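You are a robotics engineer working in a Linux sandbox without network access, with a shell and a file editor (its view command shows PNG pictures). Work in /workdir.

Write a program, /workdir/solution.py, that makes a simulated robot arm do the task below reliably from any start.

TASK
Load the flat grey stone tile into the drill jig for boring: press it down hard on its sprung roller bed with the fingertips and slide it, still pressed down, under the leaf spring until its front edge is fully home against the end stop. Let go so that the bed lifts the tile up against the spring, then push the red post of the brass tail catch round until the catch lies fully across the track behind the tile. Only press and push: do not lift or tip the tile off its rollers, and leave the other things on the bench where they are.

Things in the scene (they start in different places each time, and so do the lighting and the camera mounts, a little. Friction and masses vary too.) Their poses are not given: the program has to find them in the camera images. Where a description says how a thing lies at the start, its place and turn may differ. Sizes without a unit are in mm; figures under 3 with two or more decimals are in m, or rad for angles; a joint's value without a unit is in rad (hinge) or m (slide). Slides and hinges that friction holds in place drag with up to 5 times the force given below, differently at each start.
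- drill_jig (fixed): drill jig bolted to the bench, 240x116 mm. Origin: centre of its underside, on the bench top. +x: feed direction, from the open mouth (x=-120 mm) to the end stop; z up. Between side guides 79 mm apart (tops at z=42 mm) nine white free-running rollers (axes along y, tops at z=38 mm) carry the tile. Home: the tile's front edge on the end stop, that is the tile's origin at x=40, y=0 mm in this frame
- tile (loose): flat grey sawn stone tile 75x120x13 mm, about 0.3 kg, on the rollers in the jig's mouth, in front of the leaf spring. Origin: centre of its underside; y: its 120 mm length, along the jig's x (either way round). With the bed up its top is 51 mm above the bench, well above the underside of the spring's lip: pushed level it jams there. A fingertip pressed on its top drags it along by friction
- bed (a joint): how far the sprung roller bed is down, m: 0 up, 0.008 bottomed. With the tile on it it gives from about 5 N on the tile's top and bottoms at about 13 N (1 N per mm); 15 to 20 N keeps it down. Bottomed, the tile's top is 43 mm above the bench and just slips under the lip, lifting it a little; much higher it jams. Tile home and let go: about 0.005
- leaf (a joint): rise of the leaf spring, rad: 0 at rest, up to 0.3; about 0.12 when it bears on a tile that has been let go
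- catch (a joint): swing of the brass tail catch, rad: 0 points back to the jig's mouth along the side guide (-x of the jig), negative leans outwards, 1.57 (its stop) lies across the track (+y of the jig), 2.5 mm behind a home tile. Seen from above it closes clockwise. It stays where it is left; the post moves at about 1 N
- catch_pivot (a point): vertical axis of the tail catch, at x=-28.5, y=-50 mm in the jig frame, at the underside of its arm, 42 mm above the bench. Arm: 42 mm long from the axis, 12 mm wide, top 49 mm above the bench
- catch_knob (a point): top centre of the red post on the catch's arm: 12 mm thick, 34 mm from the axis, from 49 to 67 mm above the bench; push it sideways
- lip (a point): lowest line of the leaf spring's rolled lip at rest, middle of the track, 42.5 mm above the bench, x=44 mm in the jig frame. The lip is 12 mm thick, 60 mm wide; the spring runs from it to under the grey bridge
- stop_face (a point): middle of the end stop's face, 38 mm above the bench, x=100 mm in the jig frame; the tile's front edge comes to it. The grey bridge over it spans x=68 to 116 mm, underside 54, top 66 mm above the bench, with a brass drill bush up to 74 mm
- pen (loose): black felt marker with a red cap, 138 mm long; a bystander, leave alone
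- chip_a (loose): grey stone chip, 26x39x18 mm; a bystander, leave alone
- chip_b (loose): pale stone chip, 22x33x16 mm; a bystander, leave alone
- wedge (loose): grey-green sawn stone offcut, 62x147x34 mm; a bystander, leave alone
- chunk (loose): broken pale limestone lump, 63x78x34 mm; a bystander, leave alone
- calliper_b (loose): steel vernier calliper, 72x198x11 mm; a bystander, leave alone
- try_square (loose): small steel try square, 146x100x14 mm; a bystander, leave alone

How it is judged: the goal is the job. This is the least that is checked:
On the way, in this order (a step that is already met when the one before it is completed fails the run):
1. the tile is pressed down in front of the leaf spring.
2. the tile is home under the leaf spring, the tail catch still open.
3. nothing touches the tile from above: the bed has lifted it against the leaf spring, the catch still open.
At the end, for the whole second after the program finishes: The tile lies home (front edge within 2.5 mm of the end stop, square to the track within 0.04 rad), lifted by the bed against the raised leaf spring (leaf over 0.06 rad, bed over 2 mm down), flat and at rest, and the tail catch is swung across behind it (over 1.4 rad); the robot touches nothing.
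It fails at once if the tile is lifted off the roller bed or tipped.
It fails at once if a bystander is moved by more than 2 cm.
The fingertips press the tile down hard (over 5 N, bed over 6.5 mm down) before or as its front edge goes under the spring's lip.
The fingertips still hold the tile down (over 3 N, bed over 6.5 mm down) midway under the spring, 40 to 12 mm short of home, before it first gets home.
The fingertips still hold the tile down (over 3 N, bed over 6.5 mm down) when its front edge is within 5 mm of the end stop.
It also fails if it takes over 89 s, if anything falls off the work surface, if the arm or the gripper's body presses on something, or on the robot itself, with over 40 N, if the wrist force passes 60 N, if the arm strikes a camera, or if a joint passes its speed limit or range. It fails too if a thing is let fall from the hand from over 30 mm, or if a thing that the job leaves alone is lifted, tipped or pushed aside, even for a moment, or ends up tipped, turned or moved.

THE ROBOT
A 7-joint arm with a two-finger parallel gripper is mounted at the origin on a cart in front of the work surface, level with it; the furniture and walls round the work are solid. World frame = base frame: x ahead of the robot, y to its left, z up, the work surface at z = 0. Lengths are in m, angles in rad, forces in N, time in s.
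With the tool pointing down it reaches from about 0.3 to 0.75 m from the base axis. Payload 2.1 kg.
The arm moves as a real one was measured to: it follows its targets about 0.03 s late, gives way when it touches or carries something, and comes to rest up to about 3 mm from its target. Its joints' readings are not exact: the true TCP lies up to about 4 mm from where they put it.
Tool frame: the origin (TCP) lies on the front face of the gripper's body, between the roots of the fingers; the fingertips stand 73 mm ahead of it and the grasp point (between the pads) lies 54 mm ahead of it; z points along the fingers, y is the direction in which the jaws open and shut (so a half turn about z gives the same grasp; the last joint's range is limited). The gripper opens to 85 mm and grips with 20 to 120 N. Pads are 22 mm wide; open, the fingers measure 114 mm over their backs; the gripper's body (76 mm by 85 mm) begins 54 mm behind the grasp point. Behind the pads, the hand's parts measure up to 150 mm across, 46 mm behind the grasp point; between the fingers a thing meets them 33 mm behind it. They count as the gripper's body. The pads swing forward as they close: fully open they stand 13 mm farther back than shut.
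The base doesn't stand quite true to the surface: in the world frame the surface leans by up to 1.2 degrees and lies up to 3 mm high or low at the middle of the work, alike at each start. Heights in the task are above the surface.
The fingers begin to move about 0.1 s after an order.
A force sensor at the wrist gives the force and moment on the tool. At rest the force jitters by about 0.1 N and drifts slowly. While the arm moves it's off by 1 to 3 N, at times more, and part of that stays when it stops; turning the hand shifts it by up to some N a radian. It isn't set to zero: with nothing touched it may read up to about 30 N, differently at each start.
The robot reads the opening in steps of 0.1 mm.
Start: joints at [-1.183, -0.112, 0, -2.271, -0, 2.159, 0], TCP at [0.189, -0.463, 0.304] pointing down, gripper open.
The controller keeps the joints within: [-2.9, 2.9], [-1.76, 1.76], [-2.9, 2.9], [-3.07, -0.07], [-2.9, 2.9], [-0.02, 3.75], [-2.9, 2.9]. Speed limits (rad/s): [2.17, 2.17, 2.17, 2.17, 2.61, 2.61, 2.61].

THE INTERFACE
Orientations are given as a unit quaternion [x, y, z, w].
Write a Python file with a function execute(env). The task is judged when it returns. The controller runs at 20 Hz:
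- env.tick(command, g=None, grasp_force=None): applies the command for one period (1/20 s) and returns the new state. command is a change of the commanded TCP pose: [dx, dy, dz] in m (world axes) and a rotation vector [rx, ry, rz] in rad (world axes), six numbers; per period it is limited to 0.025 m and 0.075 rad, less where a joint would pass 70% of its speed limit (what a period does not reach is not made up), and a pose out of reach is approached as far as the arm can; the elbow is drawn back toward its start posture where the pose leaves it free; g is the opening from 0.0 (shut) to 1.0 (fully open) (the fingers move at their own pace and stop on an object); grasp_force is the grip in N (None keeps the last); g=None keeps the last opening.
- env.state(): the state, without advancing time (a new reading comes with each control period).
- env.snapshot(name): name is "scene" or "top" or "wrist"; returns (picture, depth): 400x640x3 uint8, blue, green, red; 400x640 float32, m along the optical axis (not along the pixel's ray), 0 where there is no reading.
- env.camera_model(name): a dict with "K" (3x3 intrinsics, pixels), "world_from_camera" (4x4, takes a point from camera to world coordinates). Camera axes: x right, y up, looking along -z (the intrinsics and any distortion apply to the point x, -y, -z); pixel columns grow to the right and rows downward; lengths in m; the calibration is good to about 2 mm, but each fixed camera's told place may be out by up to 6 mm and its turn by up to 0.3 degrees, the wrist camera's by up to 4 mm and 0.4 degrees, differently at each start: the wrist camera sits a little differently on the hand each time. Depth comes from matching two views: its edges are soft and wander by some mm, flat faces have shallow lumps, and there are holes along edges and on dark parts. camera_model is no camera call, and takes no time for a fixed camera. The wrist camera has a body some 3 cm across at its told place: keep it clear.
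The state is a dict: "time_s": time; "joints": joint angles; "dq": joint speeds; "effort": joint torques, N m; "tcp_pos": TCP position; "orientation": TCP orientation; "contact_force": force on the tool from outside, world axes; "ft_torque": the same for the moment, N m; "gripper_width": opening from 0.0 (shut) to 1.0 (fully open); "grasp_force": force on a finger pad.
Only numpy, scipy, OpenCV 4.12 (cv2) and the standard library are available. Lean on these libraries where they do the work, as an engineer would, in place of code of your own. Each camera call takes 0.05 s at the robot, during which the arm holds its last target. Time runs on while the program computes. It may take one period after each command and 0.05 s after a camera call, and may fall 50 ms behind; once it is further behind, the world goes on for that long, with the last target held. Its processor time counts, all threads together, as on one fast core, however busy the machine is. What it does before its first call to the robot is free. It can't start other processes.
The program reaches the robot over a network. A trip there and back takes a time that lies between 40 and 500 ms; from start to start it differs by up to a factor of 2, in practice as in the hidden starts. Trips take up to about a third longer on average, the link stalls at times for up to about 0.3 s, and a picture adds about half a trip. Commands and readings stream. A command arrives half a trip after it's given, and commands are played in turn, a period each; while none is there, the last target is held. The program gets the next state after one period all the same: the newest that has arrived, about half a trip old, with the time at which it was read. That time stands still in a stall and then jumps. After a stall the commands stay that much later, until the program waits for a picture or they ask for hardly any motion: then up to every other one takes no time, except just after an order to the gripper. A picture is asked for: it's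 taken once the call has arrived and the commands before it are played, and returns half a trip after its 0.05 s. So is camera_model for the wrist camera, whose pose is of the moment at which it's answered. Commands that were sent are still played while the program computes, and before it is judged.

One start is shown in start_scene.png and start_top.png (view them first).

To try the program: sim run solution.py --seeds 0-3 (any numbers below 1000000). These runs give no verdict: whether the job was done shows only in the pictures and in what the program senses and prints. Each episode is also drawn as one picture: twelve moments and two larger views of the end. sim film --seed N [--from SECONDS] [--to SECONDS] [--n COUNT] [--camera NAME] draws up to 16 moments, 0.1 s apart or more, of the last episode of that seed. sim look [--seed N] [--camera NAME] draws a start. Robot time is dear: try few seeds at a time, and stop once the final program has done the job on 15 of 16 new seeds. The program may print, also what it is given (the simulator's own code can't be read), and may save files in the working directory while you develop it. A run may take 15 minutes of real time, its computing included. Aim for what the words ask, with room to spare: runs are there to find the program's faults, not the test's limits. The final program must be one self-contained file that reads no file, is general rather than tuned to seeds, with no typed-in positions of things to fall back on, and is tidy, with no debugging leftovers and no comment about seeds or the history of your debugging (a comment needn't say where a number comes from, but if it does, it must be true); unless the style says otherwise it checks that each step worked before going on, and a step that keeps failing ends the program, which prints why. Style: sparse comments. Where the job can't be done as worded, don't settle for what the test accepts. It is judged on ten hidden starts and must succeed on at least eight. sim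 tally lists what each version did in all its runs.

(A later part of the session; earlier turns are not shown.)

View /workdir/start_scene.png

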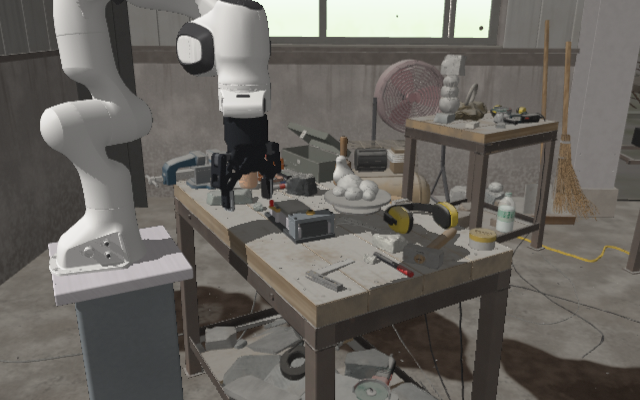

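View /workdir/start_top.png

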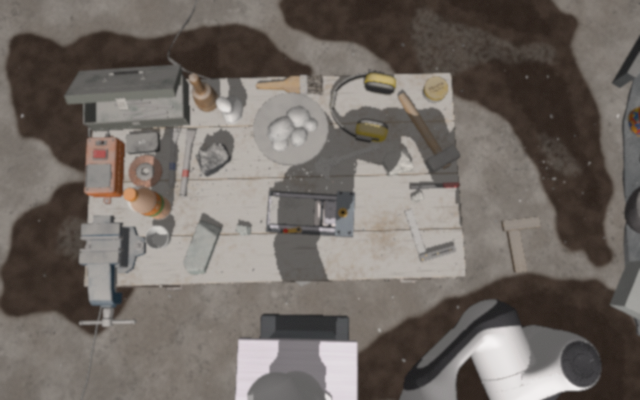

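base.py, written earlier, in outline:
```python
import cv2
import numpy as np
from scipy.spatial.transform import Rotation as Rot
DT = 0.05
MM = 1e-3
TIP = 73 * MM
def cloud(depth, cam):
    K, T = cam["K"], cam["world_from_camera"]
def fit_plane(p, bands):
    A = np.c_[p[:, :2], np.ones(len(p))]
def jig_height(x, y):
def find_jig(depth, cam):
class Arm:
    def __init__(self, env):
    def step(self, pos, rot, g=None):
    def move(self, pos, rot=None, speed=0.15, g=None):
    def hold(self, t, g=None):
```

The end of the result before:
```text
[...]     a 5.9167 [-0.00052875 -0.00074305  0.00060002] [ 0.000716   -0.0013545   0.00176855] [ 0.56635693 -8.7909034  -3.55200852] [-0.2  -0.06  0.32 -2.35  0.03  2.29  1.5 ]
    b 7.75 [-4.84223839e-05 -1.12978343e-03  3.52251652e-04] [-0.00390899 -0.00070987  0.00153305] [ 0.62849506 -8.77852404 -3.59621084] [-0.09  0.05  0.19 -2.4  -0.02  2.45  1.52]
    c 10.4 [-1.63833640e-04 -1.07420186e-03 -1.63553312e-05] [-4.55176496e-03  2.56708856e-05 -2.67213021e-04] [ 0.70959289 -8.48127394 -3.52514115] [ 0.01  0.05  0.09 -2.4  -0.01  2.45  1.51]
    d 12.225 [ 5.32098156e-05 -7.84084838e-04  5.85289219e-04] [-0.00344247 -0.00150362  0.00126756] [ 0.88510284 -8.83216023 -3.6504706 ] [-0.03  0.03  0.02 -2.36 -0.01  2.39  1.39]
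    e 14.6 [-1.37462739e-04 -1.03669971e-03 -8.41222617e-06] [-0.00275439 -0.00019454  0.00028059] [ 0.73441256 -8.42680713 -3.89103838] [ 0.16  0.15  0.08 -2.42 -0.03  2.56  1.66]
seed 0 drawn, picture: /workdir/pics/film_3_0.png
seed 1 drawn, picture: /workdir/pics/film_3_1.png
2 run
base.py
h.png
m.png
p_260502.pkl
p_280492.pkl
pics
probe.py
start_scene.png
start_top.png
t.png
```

```bash
cd /workdir; cat > v.py <<'E'
from base import *
import pickle,sys
d=pickle.load(open(sys.argv[1],'rb'))
rows=[]
for n in 'abcde':
    p,z,c,s=d[n]; P=cloud(z,c)
    h=cv2.applyColorMap(np.clip((P[...,2]+.01)/.09*255,0,255).astype('u1'),cv2.COLORMAP_TURBO);h[z==0]=0
    rows.append(np.hstack([p,h]))
    R=Rot.from_quat(s['orientation']);T=c['world_from_camera']
    print(R.inv().apply(T[:3,3]-s['tcp_pos']),(R.inv()*Rot.from_matrix(T[:3,:3])).as_euler('xyz',degrees=True),z[z>0].min())
cv2.imwrite('m.png',np.vstack([rows[i] for i in (0,2,3,4)]))
E
python3 v.py p_280492.pkl;python3 v.py p_260502.pkl
```

View /workdir/m.png

```text
[-0.07210277 -0.01266033 -0.06982056] [ 1.63210962e+02  1.08709280e-02 -9.00264407e+01] 0.06940414
[-0.07210477 -0.012662   -0.06982203] [ 1.63210981e+02  1.12580325e-02 -9.00263788e+01] 0.069512464
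[-0.07210267 -0.01266085 -0.06982065] [ 1.63210881e+02  1.10152717e-02 -9.00265052e+01] 0.0690915
[-0.07210203 -0.01265958 -0.06981817] [ 1.63211073e+02  1.06206738e-02 -9.00262191e+01] 0.06925825
[-0.0721026  -0.01266054 -0.06981933] [ 1.63210893e+02  1.09741442e-02 -9.00265806e+01] 0.06920688
[-0.07210082 -0.01266346 -0.06981995] [ 1.63210863e+02  1.10077804e-02 -9.00261057e+01] 0.06934858
[-0.07210509 -0.01266253 -0.06982062] [ 1.63210925e+02  1.10700161e-02 -9.00267157e+01] 0.06996909
[-0.07210299 -0.01266241 -0.06982131] [ 1.63211063e+02  1.09810906e-02 -9.00262710e+01] 0.06975224
[-0.07210146 -0.01266331 -0.06982169] [ 1.63210769e+02  1.12550778e-02 -9.00264545e+01] 0.07025644
[-0.07210672 -0.01266046 -0.06981872] [ 1.63210789e+02  1.08685337e-02 -9.00270010e+01] 0.07026696
```

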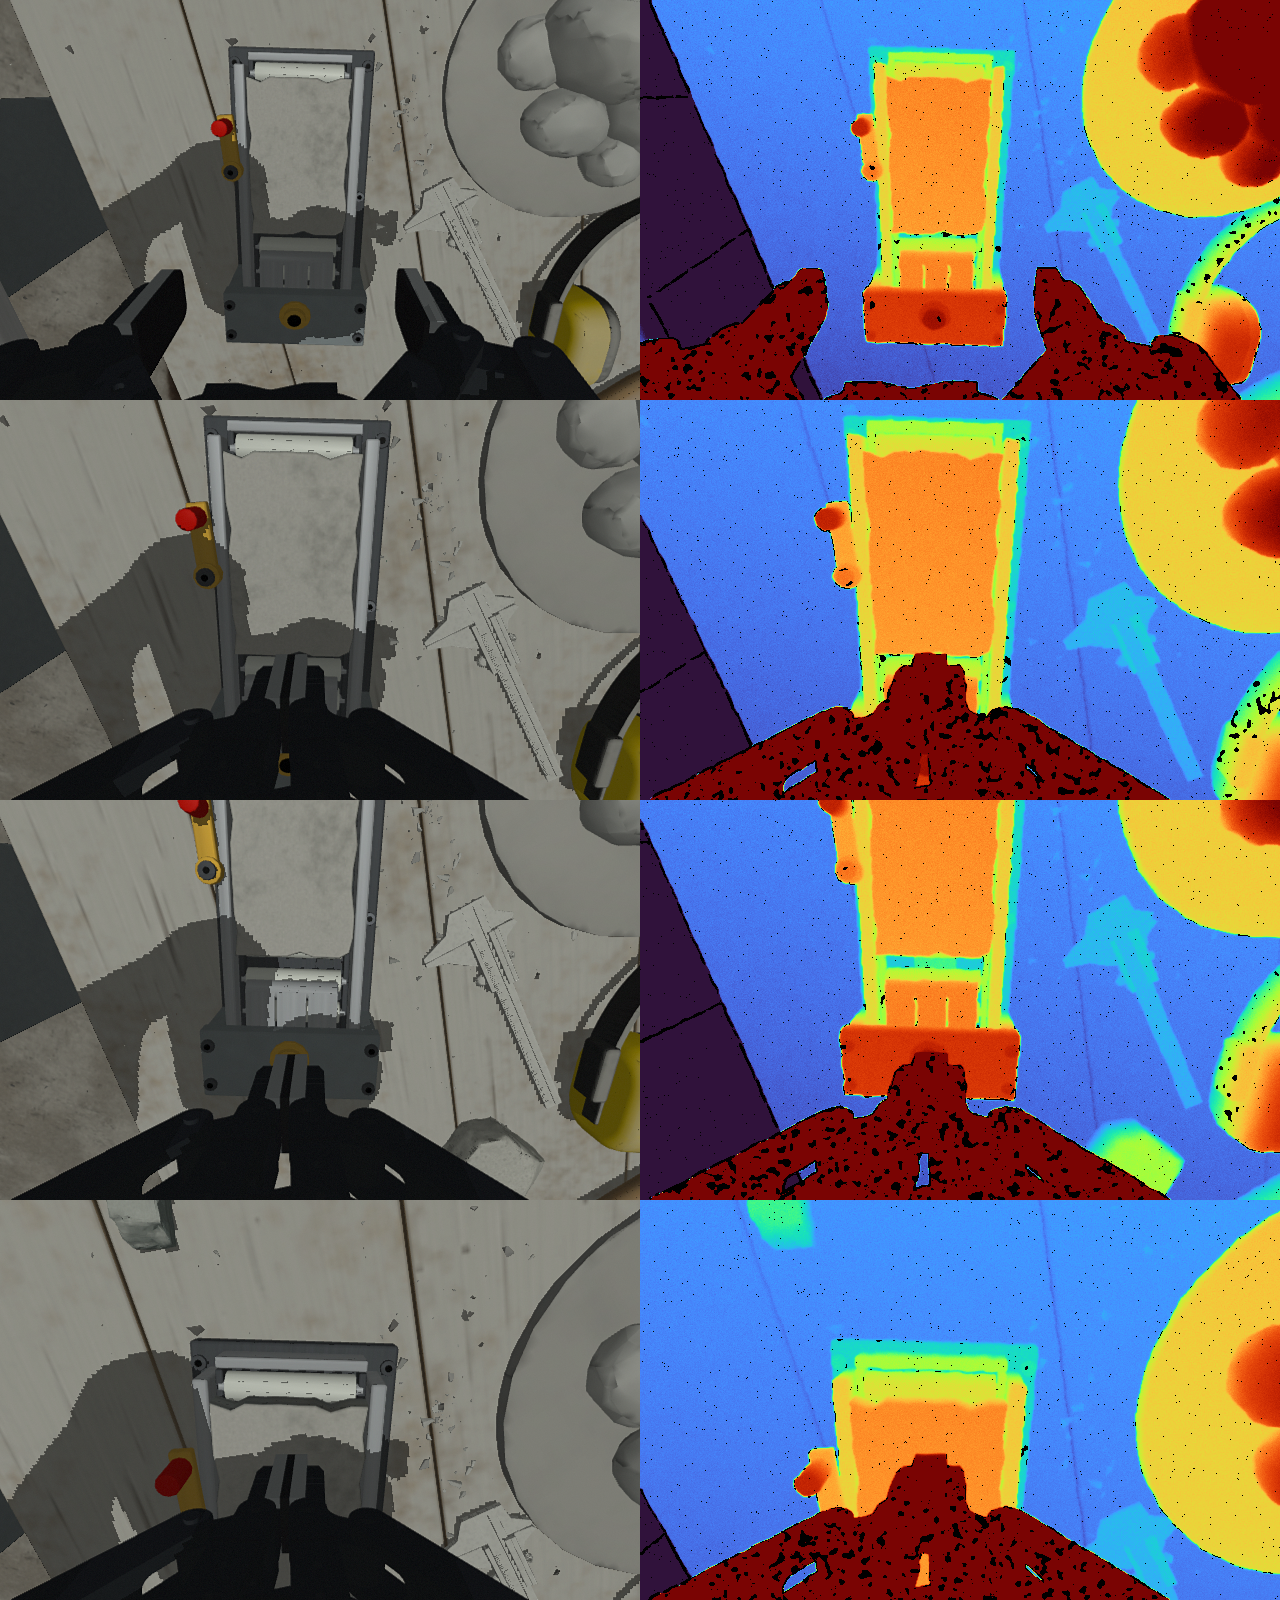

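```bash
cd /workdir; cat > v2.py <<'E'
from base import *
import pickle,sys
out=[]
for f in sys.argv[1:]:
    d=pickle.load(open(f,'rb'))
    xy,yaw,pl=d['jig']
    p,z,c,s=d['a']; P=cloud(z,c)[z>0]; C=p[z>0]
    Q=Rot.from_euler('z',-yaw).apply(P-np.r_[xy,0])
    m=(abs(Q[:,0])<.17)&(abs(Q[:,1])<.13)&(Q[:,2]<.015)&(Q[:,2]>-.02)
    pl2=fit_plane(P[m],(.006,.003,.002)); print(pl,pl2,xy@pl[:2]+pl[2],xy@pl2[:2]+pl2[2])
    Q[:,2]=P[:,2]-P[:,:2]@pl2[:2]-pl2[2]; Q*=1e3
    im=np.zeros((480,840,3),'u1');im2=im.copy()
    col=cv2.applyColorMap(np.clip((Q[:,2]-20)/56*255,0,255).astype('u1')[:,None],cv2.COLORMAP_TURBO)[:,0]
    for i in np.argsort(Q[:,2]):
        if Q[i,2]<90 and abs(Q[i,0])<140 and abs(Q[i,1])<80:
            u,v=int(420+3*Q[i,0]),int(240-3*Q[i,1]); im[max(v-1,0):v+2,max(u-1,0):u+2]=col[i];im2[max(v-1,0):v+2,max(u-1,0):u+2]=C[i]
    for I in im,im2:
        for x in range(-120,121,20): cv2.line(I,(420+3*x,0),(420+3*x,480),(255,255,255) if x==0 else (120,120,120))
        for y in range(-60,61,20): cv2.line(I,(0,240-3*y),(840,240-3*y),(255,255,255) if y==0 else (120,120,120))
    out.append(np.hstack([im,im2]))
    for n in 'ac':
        p,z,c,s=d[n]; P=cloud(z,c)[z>0]
        F=Rot.from_quat(s['orientation']).inv().apply(P-s['tcp_pos'])*1e3
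        for z0 in range(30,82,3):
            q=F[(F[:,2]>z0)&(F[:,2]<z0+3)&(abs(F[:,0])<25)&(abs(F[:,1])<70)]
            if len(q)>3: print(n,z0,len(q),np.percentile(q[:,0],[5,50,95]).round(1),np.percentile(q[:,1],[1,50,99]).round(1))
cv2.imwrite('m.png',np.vstack(out))
cv2.imwrite('t.png',np.hstack([cv2.resize(np.clip(pickle.load(open(f,'rb'))['c'][0][230:330,230:350]*2.5,0,255).astype('u1'),None,fx=6,fy=6,interpolation=0) for f in sys.argv[1:]]))
E
python3 v2.py p_280492.pkl p_260502.pkl
```

View /workdir/m.png

View /workdir/t.png

```text
[ 0.01173194  0.01905531 -0.00320003] [ 0.01391423  0.01939543 -0.00315449] 0.0035783575699476966 0.00471652596703151
a 30 674 [-8.3 -3.6 11.8] [-52.6  45.2  58. ]
a 33 661 [-8.2 -3.7 11.4] [-53.2  45.3  58.6]
a 36 590 [-8.3 -4.  11.4] [-54.6  45.1  58. ]
a 39 599 [-8.4 -3.6 11.2] [-53.1  45.2  59.2]
a 42 539 [-8.2 -3.7 11.9] [-53.5  45.2  58.6]
a 45 493 [-8.1 -3.4 12.1] [-54.1  45.2  59. ]
a 48 418 [-8.1 -3.8 11.6] [-53.7  45.1  60.7]
a 51 349 [-8.  -3.1 11.5] [-53.4  45.3  59.5]
a 54 228 [-7.4  0.8 13.7] [-54.8  45.4  57.8]
a 57 54 [-5.9  2.2 17.8] [-57.9  46.   64.6]
a 60 24 [-4.3  4.7 19.6] [-63.5  46.8  67. ]
a 63 29 [-2.9  8.2 19.7] [-61.6 -41.4  60. ]
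a 66 24 [ 1.7 12.7 22.3] [-49.4  50.   68.5]
a 69 16 [ 0.5  3.  21.3] [-52.4  51.3  58.2]
a 72 16 [ 1.4  4.5 20.8] [-67.7   6.1  64.8]
a 75 10 [ 4.4  8.  23.2] [-67.5 -43.7  64.5]
a 78 6 [ 6.3  8.7 11.2] [-60.1 -49.5  69.8]
c 30 315 [-9.4 -5.5 14.5] [-45.4   4.2  52. ]
c 33 516 [-8.2 -5.   9.3] [-22.1   3.7  36.2]
c 36 257 [-8.4 -7.6  5.1] [-34.4   2.6  43.7]
c 39 242 [-8.3 -7.5  0.8] [-25.9   2.   55.5]
c 42 267 [-8.2 -6.3 -2.5] [-15.1   1.7  51.6]
c 45 270 [-8.3 -7.3  3.8] [-31.6   1.7  39.5]
c 48 224 [-8.4 -7.5  5.3] [-32.3   4.5  55.6]
c 51 221 [-8.4 -7.4  0.1] [-18.4   3.9  24.5]
c 54 216 [-8.3 -7.4 -0.7] [-10.1   3.4  50.4]
c 57 215 [-8.2 -4.3 -2.1] [-10.1   1.   51.1]
c 60 164 [-8.2 -5.8 -3.2] [-10.    3.8  17.1]
c 63 122 [-8.2 -7.5  6.8] [-31.1   1.8  25.9]
c 66 62 [-7.9 -7.3 16.3] [-30.    3.7  28.5]
c 69 27 [-6.8 -2.4 14.9] [-26.4  -0.1  40.4]
c 72 26 [-4.3  0.5 21.3] [-11.4  -3.5  21.2]
c 75 26 [-3.4  6.5 20.9] [-33.   -8.8  21.3]
c 78 16 [-2.9 -2.2 16.5] [-10.1   8.8  23.8]
c 81 7 [-1.4  6.9 18.9] [-9.5  8.1 22. ]
[ 0.01404223  0.01600926 -0.00668738] [ 0.01058942  0.02016139 -0.00094234] 8.627761275584005e-06 0.003925209682566875
a 30 654 [-7.7 -3.1 11.5] [-57.7  41.3  56. ]
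a 33 575 [-7.7 -3.5 11.2] [-57.4  41.3  54.9]
a 36 552 [-7.6 -2.8 11.7] [-57.9  41.1  57.7]
a 39 506 [-7.5 -2.9 11.7] [-56.9  41.2  50.7]
a 42 509 [-7.5 -2.6 11.8] [-58.9  41.1  53.5]
a 45 429 [-7.5 -1.8 11.9] [-60.8  41.1  54.9]
a 48 443 [-7.5 -2.5 11.6] [-58.1  41.3  54. ]
a 51 348 [-7.4 -0.9 11.7] [-61.3  41.3  56.9]
a 54 193 [-6.6  1.9 14.1] [-56.6  41.6  59.9]
a 57 44 [-4.4  3.4 15.3] [-62.8 -44.   57.1]
a 60 33 [-3.6  8.4 19.4] [-69.1 -44.8  60.4]
a 63 13 [-0.9  3.2 12.2] [-64.9  44.5  57. ]
a 66 15 [ 1.5  8.7 19.2] [-68.6 -46.4  46.1]
a 69 9 [ 2.6  7.3 19.7] [-67.2 -46.7  47.6]
a 72 15 [ 3.1  6.8 18.1] [-63.9 -47.4  60.4]
a 78 10 [ 5.7 11.5 20.7] [-65.4   1.   62.1]
a 81 15 [ 7.3  8.1 18.9] [-65.3  55.3  60.7]
c 30 306 [-8.7 -3.6 11.7] [-43.8   0.3  52.6]
c 33 563 [-7.6 -3.3 12.7] [-30.6  -0.5  30.1]
c 36 244 [-7.8 -7.  11. ] [-44.5  -0.9  45. ]
c 39 255 [-7.9 -7.   3.6] [-41.5  -1.4  36.4]
c 42 277 [-7.7 -6.4 -2.5] [-22.3  -0.6  36.9]
c 45 283 [-7.7 -5.7 -2.7] [-16.6  -1.3  12.4]
c 48 252 [-7.5 -5.4  2.9] [-25.2  -0.6  21.4]
c 51 263 [-7.5 -6.5 -2. ] [-18.2  -1.7  26.2]
c 54 242 [-7.7 -6.  -2.4] [-14.9  -1.6  17. ]
c 57 225 [-7.6 -3.8 10. ] [-46.3  -1.7  39.6]
c 60 187 [-7.6 -6.6 -2.6] [-13.7  -1.2  34.2]
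c 63 121 [-7.5 -7.  -2. ] [-14.3  -0.9  13.6]
c 66 48 [-7.2 -6.4 19.3] [-10.8   2.4  42.7]
c 69 15 [-5.3  0.2  8.3] [-13.7  -6.8  21. ]
c 72 25 [-4.4  1.3  7.1] [-14.7  -8.   33.8]
c 75 8 [-2.7 -2.2  4.2] [-13.9  -2.3   4.2]
c 78 11 [-1.7 -0.8 10.4] [-6.2  5.  17.5]
c 81 7 [-0.2  4.9  6.5] [-6.6  7.8 12.3]
```

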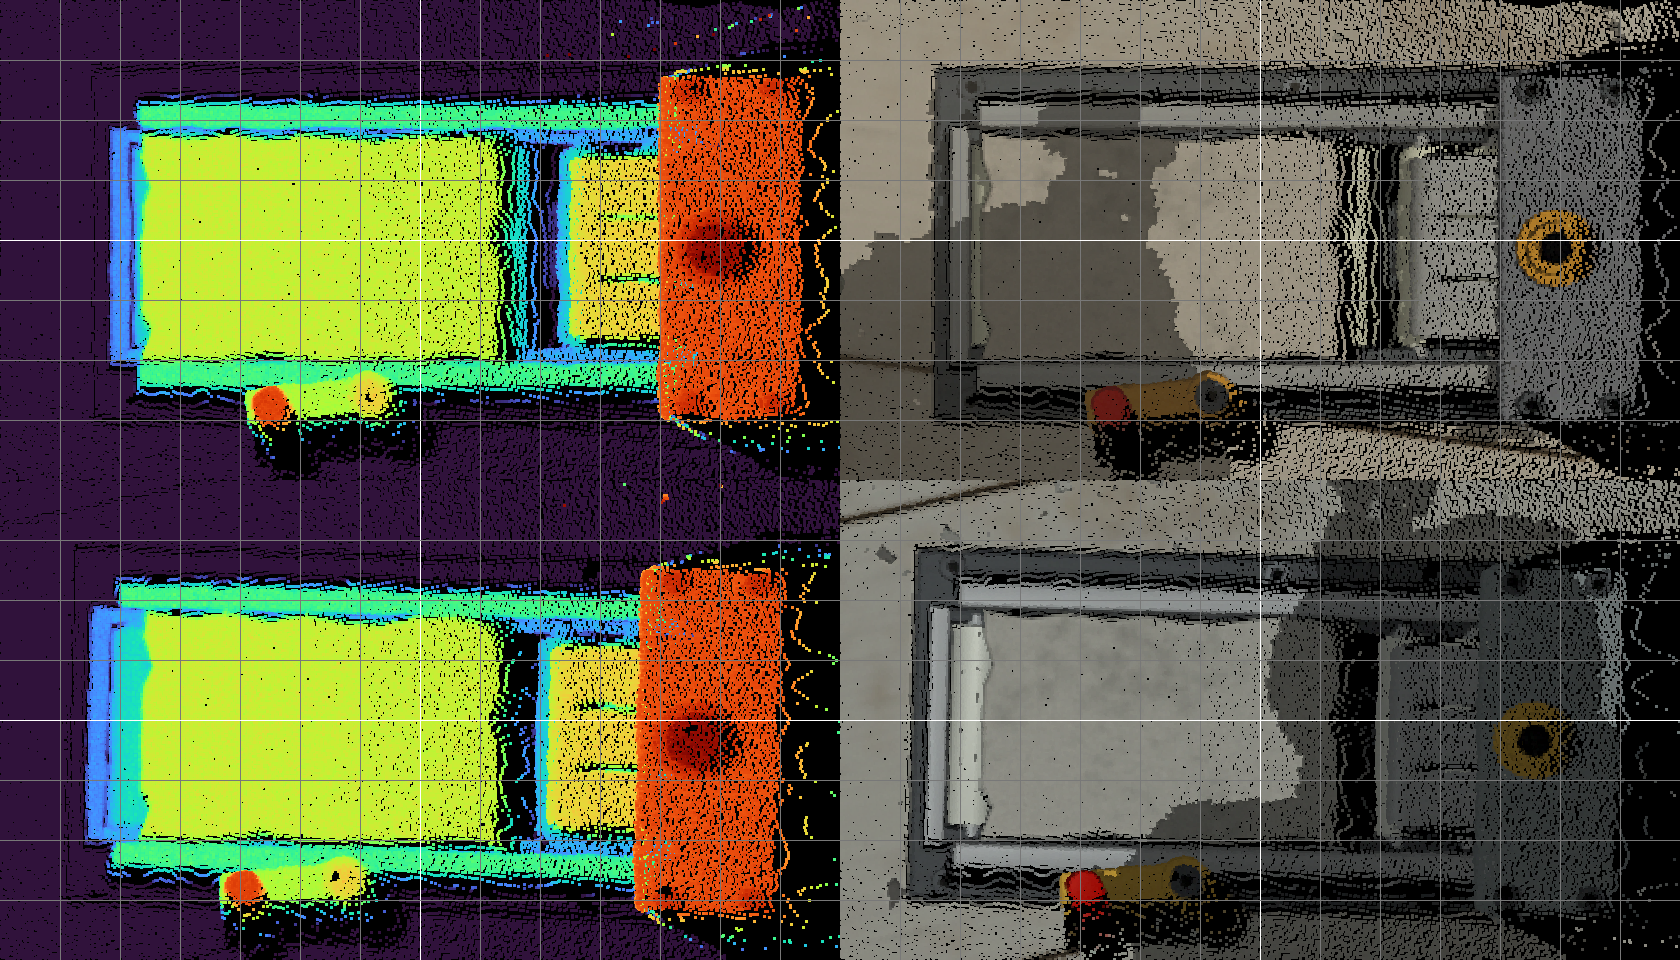

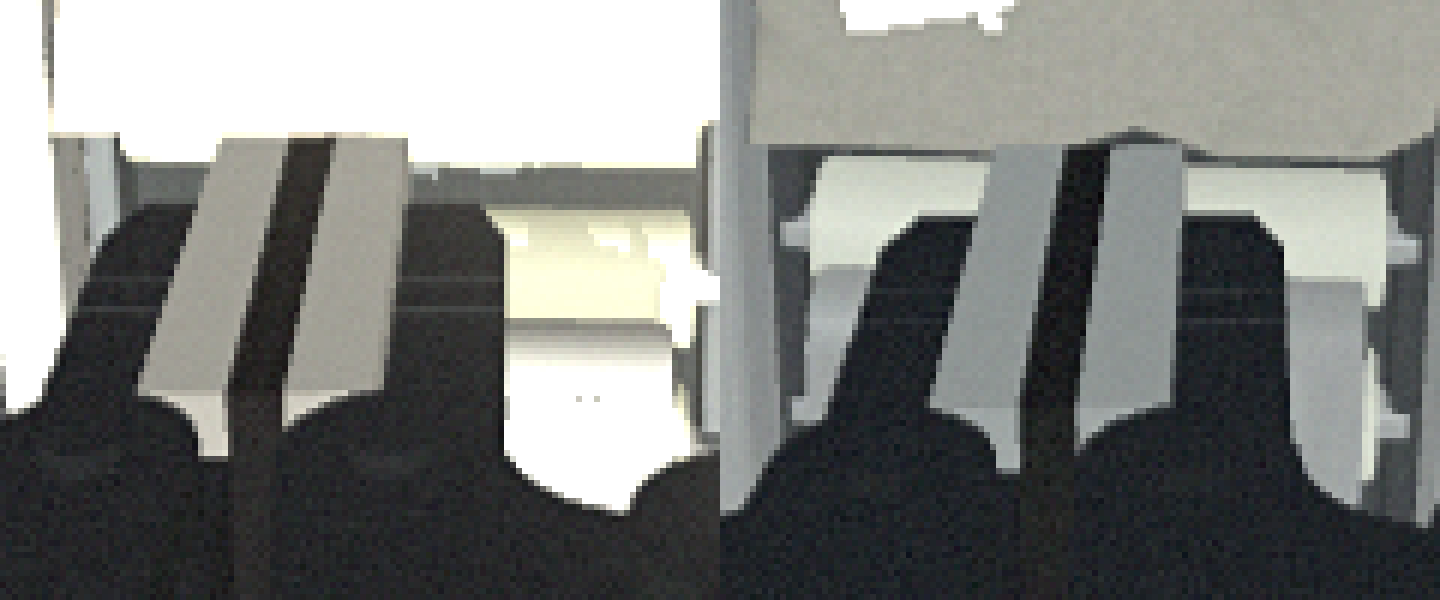

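```bash
cd /workdir; cat > solution.py <<'E'
"""Press the tile down, slide it home under the leaf spring, let go, and close the tail catch.

Jig-frame lengths are in mm; world lengths are in m.
"""
import cv2
import numpy as np
from scipy.spatial.transform import Rotation as Rot

DT = 0.05
MM = 1e-3

TIP = 73.0
PAD_HALF_WIDTH = 11.0
PAD_THICKNESS = 7.5

BRIDGE_X = 68.0
LIP_FRONT_X = 38.0
HOME_REAR_X = -20.0
TILE_TOP = 51.0
BED_TRAVEL = 8.0
PIVOT = np.array([-28.5, -50.0])
POST_ARM = 34.0
POST_RADIUS = 6.0
CATCH_STOP = 1.57

PRESS_FORCE = 18.0
PRESS_FROM_REAR = 34.0
PUSH_HEIGHT = 56.0
CLEAR_HEIGHT = 90.0


class Failure(Exception):
    pass


def cloud(depth, cam):
    """World points of the pixels that have a depth reading."""
    K, T = cam["K"], cam["world_from_camera"]
    v, u = np.nonzero(depth)
    rays = np.c_[(u - K[0, 2]) / K[0, 0], (K[1, 2] - v) / K[1, 1], -np.ones(len(u))]
    return (rays * depth[v, u, None]) @ T[:3, :3].T + T[:3, 3]


def within(p, x=(-np.inf, np.inf), y=(-np.inf, np.inf), z=(-np.inf, np.inf)):
    low, high = np.transpose([x, y, z])
    return p[((p > low) & (p < high)).all(1)]


def enough(p, count, what):
    if len(p) < count:
        raise Failure(f"cannot see {what}")
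    return p


def fit_plane(p, bands):
    """Coefficients of z = a x + b y + c, refitted to the points in ever narrower bands."""
    A = np.c_[p[:, :2], np.ones(len(p))]
    plane = np.array([0, 0, np.median(p[:, 2])])
    for band in bands:
        keep = abs(A @ plane - p[:, 2]) < band
        plane = np.linalg.lstsq(A[keep], p[keep, 2], rcond=None)[0]
    return plane


class Frame:
    """The jig's frame, standing on the bench plane."""

    def __init__(self, xy, yaw, plane):
        self.yaw = yaw
        self.origin = np.r_[xy, xy @ plane[:2] + plane[2]]
        heading = [np.cos(yaw), np.sin(yaw), 0]
        up = [-plane[0], -plane[1], 1]
        self.rot = Rot.align_vectors([up, heading], [[0, 0, 1], [1, 0, 0]], weights=[np.inf, 1])[0]

    def world(self, p):
        return self.origin + self.rot.apply(np.asarray(p, float) * MM)

    def local(self, p):
        return self.rot.inv().apply(p - self.origin) / MM


def jig_height(x, y):
    h = np.zeros(x.shape, np.float32)
    h[(abs(x) < 120) & (abs(y) < 52)] = 38
    h[(x > -100) & (x < BRIDGE_X) & (abs(y) < 38)] = TILE_TOP
    h[(x > BRIDGE_X) & (x < 116) & (abs(y) < 58)] = 66
    return h


def find_jig(points):
    """Rough jig frame: match the jig's outline against a height map of the bench."""
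    cell, corner, shape, half = 5, np.array([0.2, -0.6]), (140, 240), 31
    p = enough(within(points, (0.2, 0.9), (-0.6, 0.6), (-0.04, np.inf)), 5000, "the bench")
    plane = fit_plane(p[p[:, 2] < 0.025], (0.015, 0.008, 0.005))
    height = (p[:, 2] - p[:, :2] @ plane[:2] - plane[2]) / MM
    index = np.ravel_multi_index(((p[:, :2] - corner) / (cell * MM)).astype(int).T, shape, mode="clip")
    count = np.bincount(index, minlength=np.prod(shape))
    grid = (np.bincount(index, height, len(count)) / np.maximum(count, 1)).reshape(shape).astype(np.float32)

    gx, gy = np.mgrid[-half:half + 1, -half:half + 1] * cell
    matches = []
    for yaw in np.radians(np.arange(0, 360, 4)):
        x, y = gx * np.cos(yaw) + gy * np.sin(yaw), gy * np.cos(yaw) - gx * np.sin(yaw)
        mask = ((abs(x) < 135) & (abs(y) < 73)).astype(np.float32)
        cost, _, at, _ = cv2.minMaxLoc(cv2.matchTemplate(grid, jig_height(x, y), cv2.TM_SQDIFF, mask=mask))
        matches.append((np.sqrt(cost / mask.sum()), yaw, at))
    rms, yaw, at = min(matches)
    print("DBG rms", rms, np.degrees(yaw))
    if rms > 17:
        raise Failure("cannot find the jig on the bench")
    return Frame(corner + (np.array(at[::-1]) + half + 0.5) * cell * MM, yaw, plane)


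def refine_jig(points, jig):
    """Jig frame from a close view: the bench round it, the side guides and the bridge's near edge."""
    around = within(jig.local(points), (-170, 170), (-130, 130), (-15, 15))
    around = around[(abs(around[:, 0]) > 135) | (abs(around[:, 1]) > 70)]
    plane = fit_plane(jig.world(enough(around, 2000, "the bench round the jig")), (0.006, 0.003, 0.002))
    jig = Frame(jig.origin[:2], jig.yaw, plane)
    for reach in (20, 10, 8):
        p = within(jig.local(points), (-130, 130), (-80, 80), (30, 80))
        rows = []
        for side in (-1, 1):
            guide = within(p, y=(44 * side - reach, 44 * side + reach), z=(40, 44))
            for x in range(-90, 50, 10):
                slab = within(guide, x=(x, x + 10))
                under_catch = side < 0 and -80 <= x < -10
                if len(slab) > 25 and not under_catch:
                    rows.append((x + 5, 1, side, np.median(slab[:, 1])))
        rows = enough(np.array(rows), 12, "the side guides")
        slope, y0, _ = np.linalg.lstsq(rows[:, :3], rows[:, 3], rcond=None)[0]
        bridge = enough(within(p, (40, 130), (-45, 45), (63, 69)), 300, "the bridge")
        x0 = near_edge(bridge, 45) - BRIDGE_X
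        jig = Frame(jig.world([x0, y0 + slope * x0, 0])[:2], jig.yaw + np.arctan(slope), plane)
        print("DBG refine", np.round([x0, y0, slope, _, len(rows)], 3))
    if max(abs(x0), abs(y0)) > 1.5 or abs(slope) > 0.015:
        raise Failure("the jig's measured pose does not settle")
    return jig


def near_edge(top, half_width):
    """x of the edge of a top face that is nearest the jig's mouth."""
    strips = [within(top, y=(y, y + 5))[:, 0] for y in range(-half_width, half_width, 5)]
    return np.median(enough([np.sort(x)[3] for x in strips if len(x) > 10], 4, "an edge"))


def find_tile(p):
    """x of the tile's rear edge and the height of its top, from jig-frame points."""
    track = within(p, (-130, 30), (-30, 30))
    top = np.median(enough(within(track, x=(-10, 5), z=(40, 56)), 100, "the tile")[:, 2])
    return near_edge(within(track, z=(top - 2.5, top + 2.5)), 30), top


def find_catch(red):
    """The catch's swing, from the jig-frame points of red pixels."""
    top = enough(within(red, (-80, -10), (-85, 0), (64, 71)), 20, "the catch's post")
    dx, dy = np.median(top[:, :2], 0) - PIVOT
    print("DBG post radius", np.hypot(dx, dy))
    if abs(np.hypot(dx, dy) - POST_ARM) > 4:
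        raise Failure("the red post is not where the catch could hold it")
    return np.arctan2(dy, -dx)


class Robot:
    def __init__(self, env):
        self.env = env
        self.state = env.state()
        self.pos = np.array(self.state["tcp_pos"])
        self.rot = Rot.from_quat(self.state["orientation"])
        self.camera_shift = np.zeros(3)

    def step(self, pos, rot, g=None):
        self.state = self.env.tick(np.r_[pos - self.pos, (rot * self.rot.inv()).as_rotvec()], g)
        self.pos, self.rot = pos, rot

    def move(self, pos, rot, speed, g=None):
        start, start_rot = self.pos, self.rot
        turn = (rot * start_rot.inv()).as_rotvec()
        n = int(max(np.linalg.norm(pos - start) / speed, np.linalg.norm(turn) / 0.6, 0.15) / DT) + 1
        for u in (1 - np.cos(np.linspace(0, np.pi, n + 1)[1:])) / 2:
            self.step(start + u * (pos - start), Rot.from_rotvec(u * turn) * start_rot, g)

    def hold(self, seconds, g=None):
        """Keep still; returns the mean force read meanwhile."""
        forces = []
        for _ in range(round(seconds / DT)):
            self.step(self.pos, self.rot, g)
            forces.append(self.state["contact_force"])
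        return np.mean(forces, 0)

    def settle(self):
        """Wait until all commands have been played; returns the force at rest."""
        self.hold(0.15)
        self.env.camera_model("wrist")  # answered only after the commands before it
        return self.hold(0.15)

    def look(self):
        """World points seen by the wrist camera, and which of them are red."""
        self.hold(0.4)
        picture, depth = self.env.snapshot("wrist")
        cam = self.env.camera_model("wrist")
        self.hold(DT)
        hue, saturation, value = cv2.cvtColor(picture, cv2.COLOR_BGR2HSV)[depth > 0].T
        red = ((hue < 9) | (hue > 170)) & (saturation > 110) & (value > 25)
        return cloud(depth, cam) + self.rot.apply(self.camera_shift), red

    def shut(self):
        for _ in range(8):
            self.hold(0.5, g=0.0)
            if self.state["gripper_width"] < 0.02:
                return
        raise Failure("the gripper does not shut")

    def calibrate_camera(self):
        """Measure the wrist camera's mounting error on the shut finger pads."""
        points, _ = self.look()
        p = Rot.from_quat(self.state["orientation"]).inv().apply(points - self.state["tcp_pos"]) / MM
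        pads = enough(within(p, (-20, 0), (-16, 16), (TIP - 20, TIP - 8)), 150, "the finger pads")
        x = np.percentile(pads[:, 0], 30)
        y = np.percentile(within(pads, x=(x - 1.5, x + 1.5))[:, 1], [4, 96])
        z = np.percentile(within(p, (x - 2, x + 2), y, (TIP - 20, TIP + 10))[:, 2], 99)
        print("DBG pads", x, y, z)
        self.camera_shift = np.array([-PAD_HALF_WIDTH - x, -y.mean(), 0]) * MM


class Job:
    def __init__(self, env):
        self.robot = Robot(env)
        self.jig = find_jig(cloud(env.snapshot("top")[1], env.camera_model("top")))
        self.zero = np.zeros(3)

    def pose(self, tip, turn=0.0):
        """TCP pose with the fingertips at a jig-frame point; unturned, the jaws open across the track."""
        rot = self.jig.rot * Rot.from_euler("xz", [np.pi, turn])
        return self.jig.world(np.add(tip, [0, 0, TIP])), rot

    def go(self, tip, turn=0.0, speed=0.12, g=None):
        self.robot.move(*self.pose(tip, turn), speed, g)

    def tip(self):
        """Where the joints' readings put the fingertips."""
        state = self.robot.state
        return self.jig.local(state["tcp_pos"] + Rot.from_quat(state["orientation"]).apply([0, 0, TIP * MM]))

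    def force(self, reading):
        return self.jig.rot.inv().apply(reading - self.zero)

    def survey(self):
        """Measure the jig; returns the tile's rear edge, its top and the catch's swing."""
        self.go([0, 0, 165], speed=0.2, g=1.0)
        points, red = self.robot.look()
        self.jig = refine_jig(points, self.jig)
        p = self.jig.local(points)
        return (*find_tile(p), find_catch(p[red]))

    def run(self):
        r = self.robot
        self.go([0, 0, 165], speed=0.2, g=0.0)
        r.shut()
        r.calibrate_camera()
        r.hold(1.0, g=1.0)
        rear, top, swing = self.survey()
        print("DBG", rear, top, swing, r.state["time_s"])
        x = rear + PRESS_FROM_REAR
        self.go([x, 0, CLEAR_HEIGHT], g=0.0)
        r.shut()
        z = top + 7
        self.go([x, 0, z], speed=0.05)
        self.zero = r.settle()
        for i in range(16):
            z -= 2
            self.go([x, 0, z], speed=0.02)
            f = self.force(r.settle())
            print("DBG press", round(z, 1), self.tip().round(1), f.round(1), r.state["time_s"], r.state["gripper_width"])
            if f[2] > 17:
                break
        goal = HOME_REAR_X + PRESS_FROM_REAR + 5
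        i = 0
        while x < goal:
            x += 0.6 if x < goal - 12 else 0.25
            r.step(*self.pose([x, 0, z]))
            f = self.force(r.state["contact_force"])
            i += 1
            if i % 5 == 0:
                print("DBG slide", round(x, 1), self.tip().round(1), f.round(1))
            if f[0] < -18:
                break
        f = self.force(r.settle())
        print("DBG end", round(x, 1), self.tip().round(1), f.round(1))
        self.go([x, 0, top + 7], speed=0.015)
        self.go([x, 0, CLEAR_HEIGHT])
        r.hold(0.5, g=1.0)
        print("DBG", self.survey(), r.state["time_s"])


def execute(env):
    try:
        Job(env).run()
    except Failure as failure:
        print(f"Stopped: {failure}")
E
sim run solution.py --seeds 0
```

```text
seed 0: ran (34.22 s, 0.24 s of it while the program computed)
  peaks (forces smoothed over 0.04 s; joint_speed as a share of its limit): {'wrist_N': 23.79, 'joint_speed': 0.37}
  printed:
    DBG rms 10.352373 260.0
    DBG pads -7.234208391892544 [-6.77794204  4.86540853] 67.35406651070713
    DBG refine [ 3.3300e-01 -4.7600e+00 -2.5000e-02  4.2749e+01  2.1000e+01]
    DBG refine [ 5.8000e-02 -3.9000e-02 -1.0000e-03  4.2779e+01  2.1000e+01]
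    DBG refine [-1.3000e-02 -3.0000e-03 -0.0000e+00  4.2776e+01  2.1000e+01]
    DBG post radius 34.16391143918405
    DBG -96.47278307668522 51.00694597815526 -0.06689664814607998 7.3083
    DBG press 56.0 [-61.3   0.4  56.9] [-0.2 -0.   0.1] 10.5667 0.0
    DBG press 54.0 [-61.3   0.4  54.6] [-0.  -0.3 -0.3] 11.3083 0.0
    DBG press 52.0 [-61.3   0.4  52.7] [-0.2  0.1 -0.2] 12.0333 0.0
    DBG press 50.0 [-61.3   0.4  50.7] [-0.3  0.1  0. ] 12.7583 0.0
    DBG press 48.0 [-61.5   0.3  49.1] [-0.1 -1.   2.6] 13.4917 -0.0
    DBG press 46.0 [-61.5   0.3  48.3] [-0.1 -1.3  3.3] 14.2333 -0.0
    DBG press 44.0 [-61.6   0.3  46.6] [-0.1 -1.7  5. ] 14.9583 -0.0
    DBG press 42.0 [-61.7   0.3  45.3] [-0.  -2.   6.3] 15.7083 -0.0
    DBG press 40.0 [-61.8   0.3  43.8] [-0.  -2.4  7.8] 16.4 0.0
    DBG press 38.0 [-61.8   0.3  42.4] [ 0.  -2.6  9.4] 17.2333 0.0
    DBG press 36.0 [-62.    0.3  41. ] [-0.4 -3.2 11. ] 17.975 0.0
    DBG press 34.0 [-62.1   0.3  40.9] [-0.1 -4.  13.9] 18.6917 0.0
    DBG press 32.0 [-62.4   0.3  40.8] [-0.3 -5.4 18.4] 19.4417 0.0
    DBG slide -59.5 [-62.4   0.3  40.8] [-0.2 -5.2 18.5]
    DBG slide -56.5 [-61.1   0.5  40.7] [-0.7 -6.6 20.8]
    DBG slide -53.5 [-58.6   0.8  40.7] [-0.7 -6.2 21.5]
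    DBG slide -50.5 [-55.3   0.8  40.8] [-0.9 -6.2 21.4]
    DBG slide -47.5 [-52.5   0.9  40.8] [-0.8 -5.9 20.9]
    DBG slide -44.5 [-49.5   0.9  40.8] [-0.5 -6.5 21.1]
    DBG slide -41.5 [-46.5   0.9  40.8] [-0.6 -6.4 21.7]
    DBG slide -38.5 [-43.3   0.9  40.9] [-0.9 -6.6 21.9]
    DBG slide -35.5 [-41.1   0.9  40.9] [-2.3 -6.4 21.4]
    DBG slide -32.5 [-39.1   0.9  40.9] [-2.6 -6.1 21.9]
    DBG slide -29.5 [-35.1   0.9  40.9] [-1.7 -6.4 21.5]
    DBG slide -26.5 [-32.2   0.9  40.9] [-2.  -6.3 21.8]
    DBG slide -23.5 [-29.    1.   40.9] [-1.6 -6.5 22. ]
    DBG slide -20.5 [-26.1   1.   41. ] [-2.1 -6.6 22.3]
    DBG slide -17.5 [-23.   1.  41.] [-1.7 -6.9 21.6]
    DBG slide -14.5 [-20.2   1.   41. ] [-1.9 -6.6 22.1]
    DBG slide -11.5 [-17.2   1.   41. ] [-1.6 -7.2 22. ]
    DBG slide -8.5 [-13.8   1.   41. ] [-1.6 -6.2 21.8]
    DBG slide -5.5 [-12.6   1.   41. ] [-1.8 -6.6 21.6]
    DBG slide -2.5 [-9.5  1.1 41. ] [-1.  -6.4 22.3]
    DBG slide 0.5 [-7.8  1.1 41. ] [-2.  -6.9 22.4]
    DBG slide 3.5 [-4.4  1.1 41.1] [-1.8 -6.7 22.2]
    DBG slide 6.5 [-1.2  1.1 41.1] [-1.4 -6.6 22.2]
    DBG slide 8.1 [ 1.7  1.1 41.1] [-1.8 -6.6 22.4]
    DBG slide 9.4 [ 4.9  1.1 41.1] [-1.5 -7.  22.8]
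    DBG slide 10.6 [ 6.7  1.1 41.1] [-1.6 -6.5 22.6]
    DBG slide 11.9 [ 8.2  1.1 41.1] [-1.  -6.6 22.5]
    DBG slide 13.1 [ 9.2  1.1 41.1] [-1.3 -6.5 22.3]
    DBG slide 14.4 [10.7  1.2 41.1] [-1.6 -6.8 22.4]
    DBG slide 15.6 [11.8  1.2 41.1] [-1.5 -6.6 22.3]
    DBG slide 16.9 [13.2  1.2 41.1] [-1.5 -6.6 22.6]
    DBG slide 18.1 [14.5  1.2 41.1] [-1.7 -6.5 22.5]
    DBG end 19.1 [17.1  1.2 41.1] [-3.5 -6.7 22.5]
    DBG refine [ 6.6000e-02 -6.9200e-01 -2.0000e-03  4.2737e+01  2.1000e+01]
    DBG refine [ 2.7000e-02 -4.1000e-02 -1.0000e-03  4.2762e+01  2.1000e+01]
    DBG refine [ 7.0000e-03 -8.2000e-02 -1.0000e-03  4.2851e+01  2.1000e+01]
    DBG post radius 33.76009528194147
    DBG (np.float64(-19.390515076429814), np.float64(45.75853392389313), np.float64(-0.06492493619996854)) 32.625
seed 0 drawn, picture: /workdir/pics/film_4_0.png
1 run
```

View /workdir/pics/film_4_0.png

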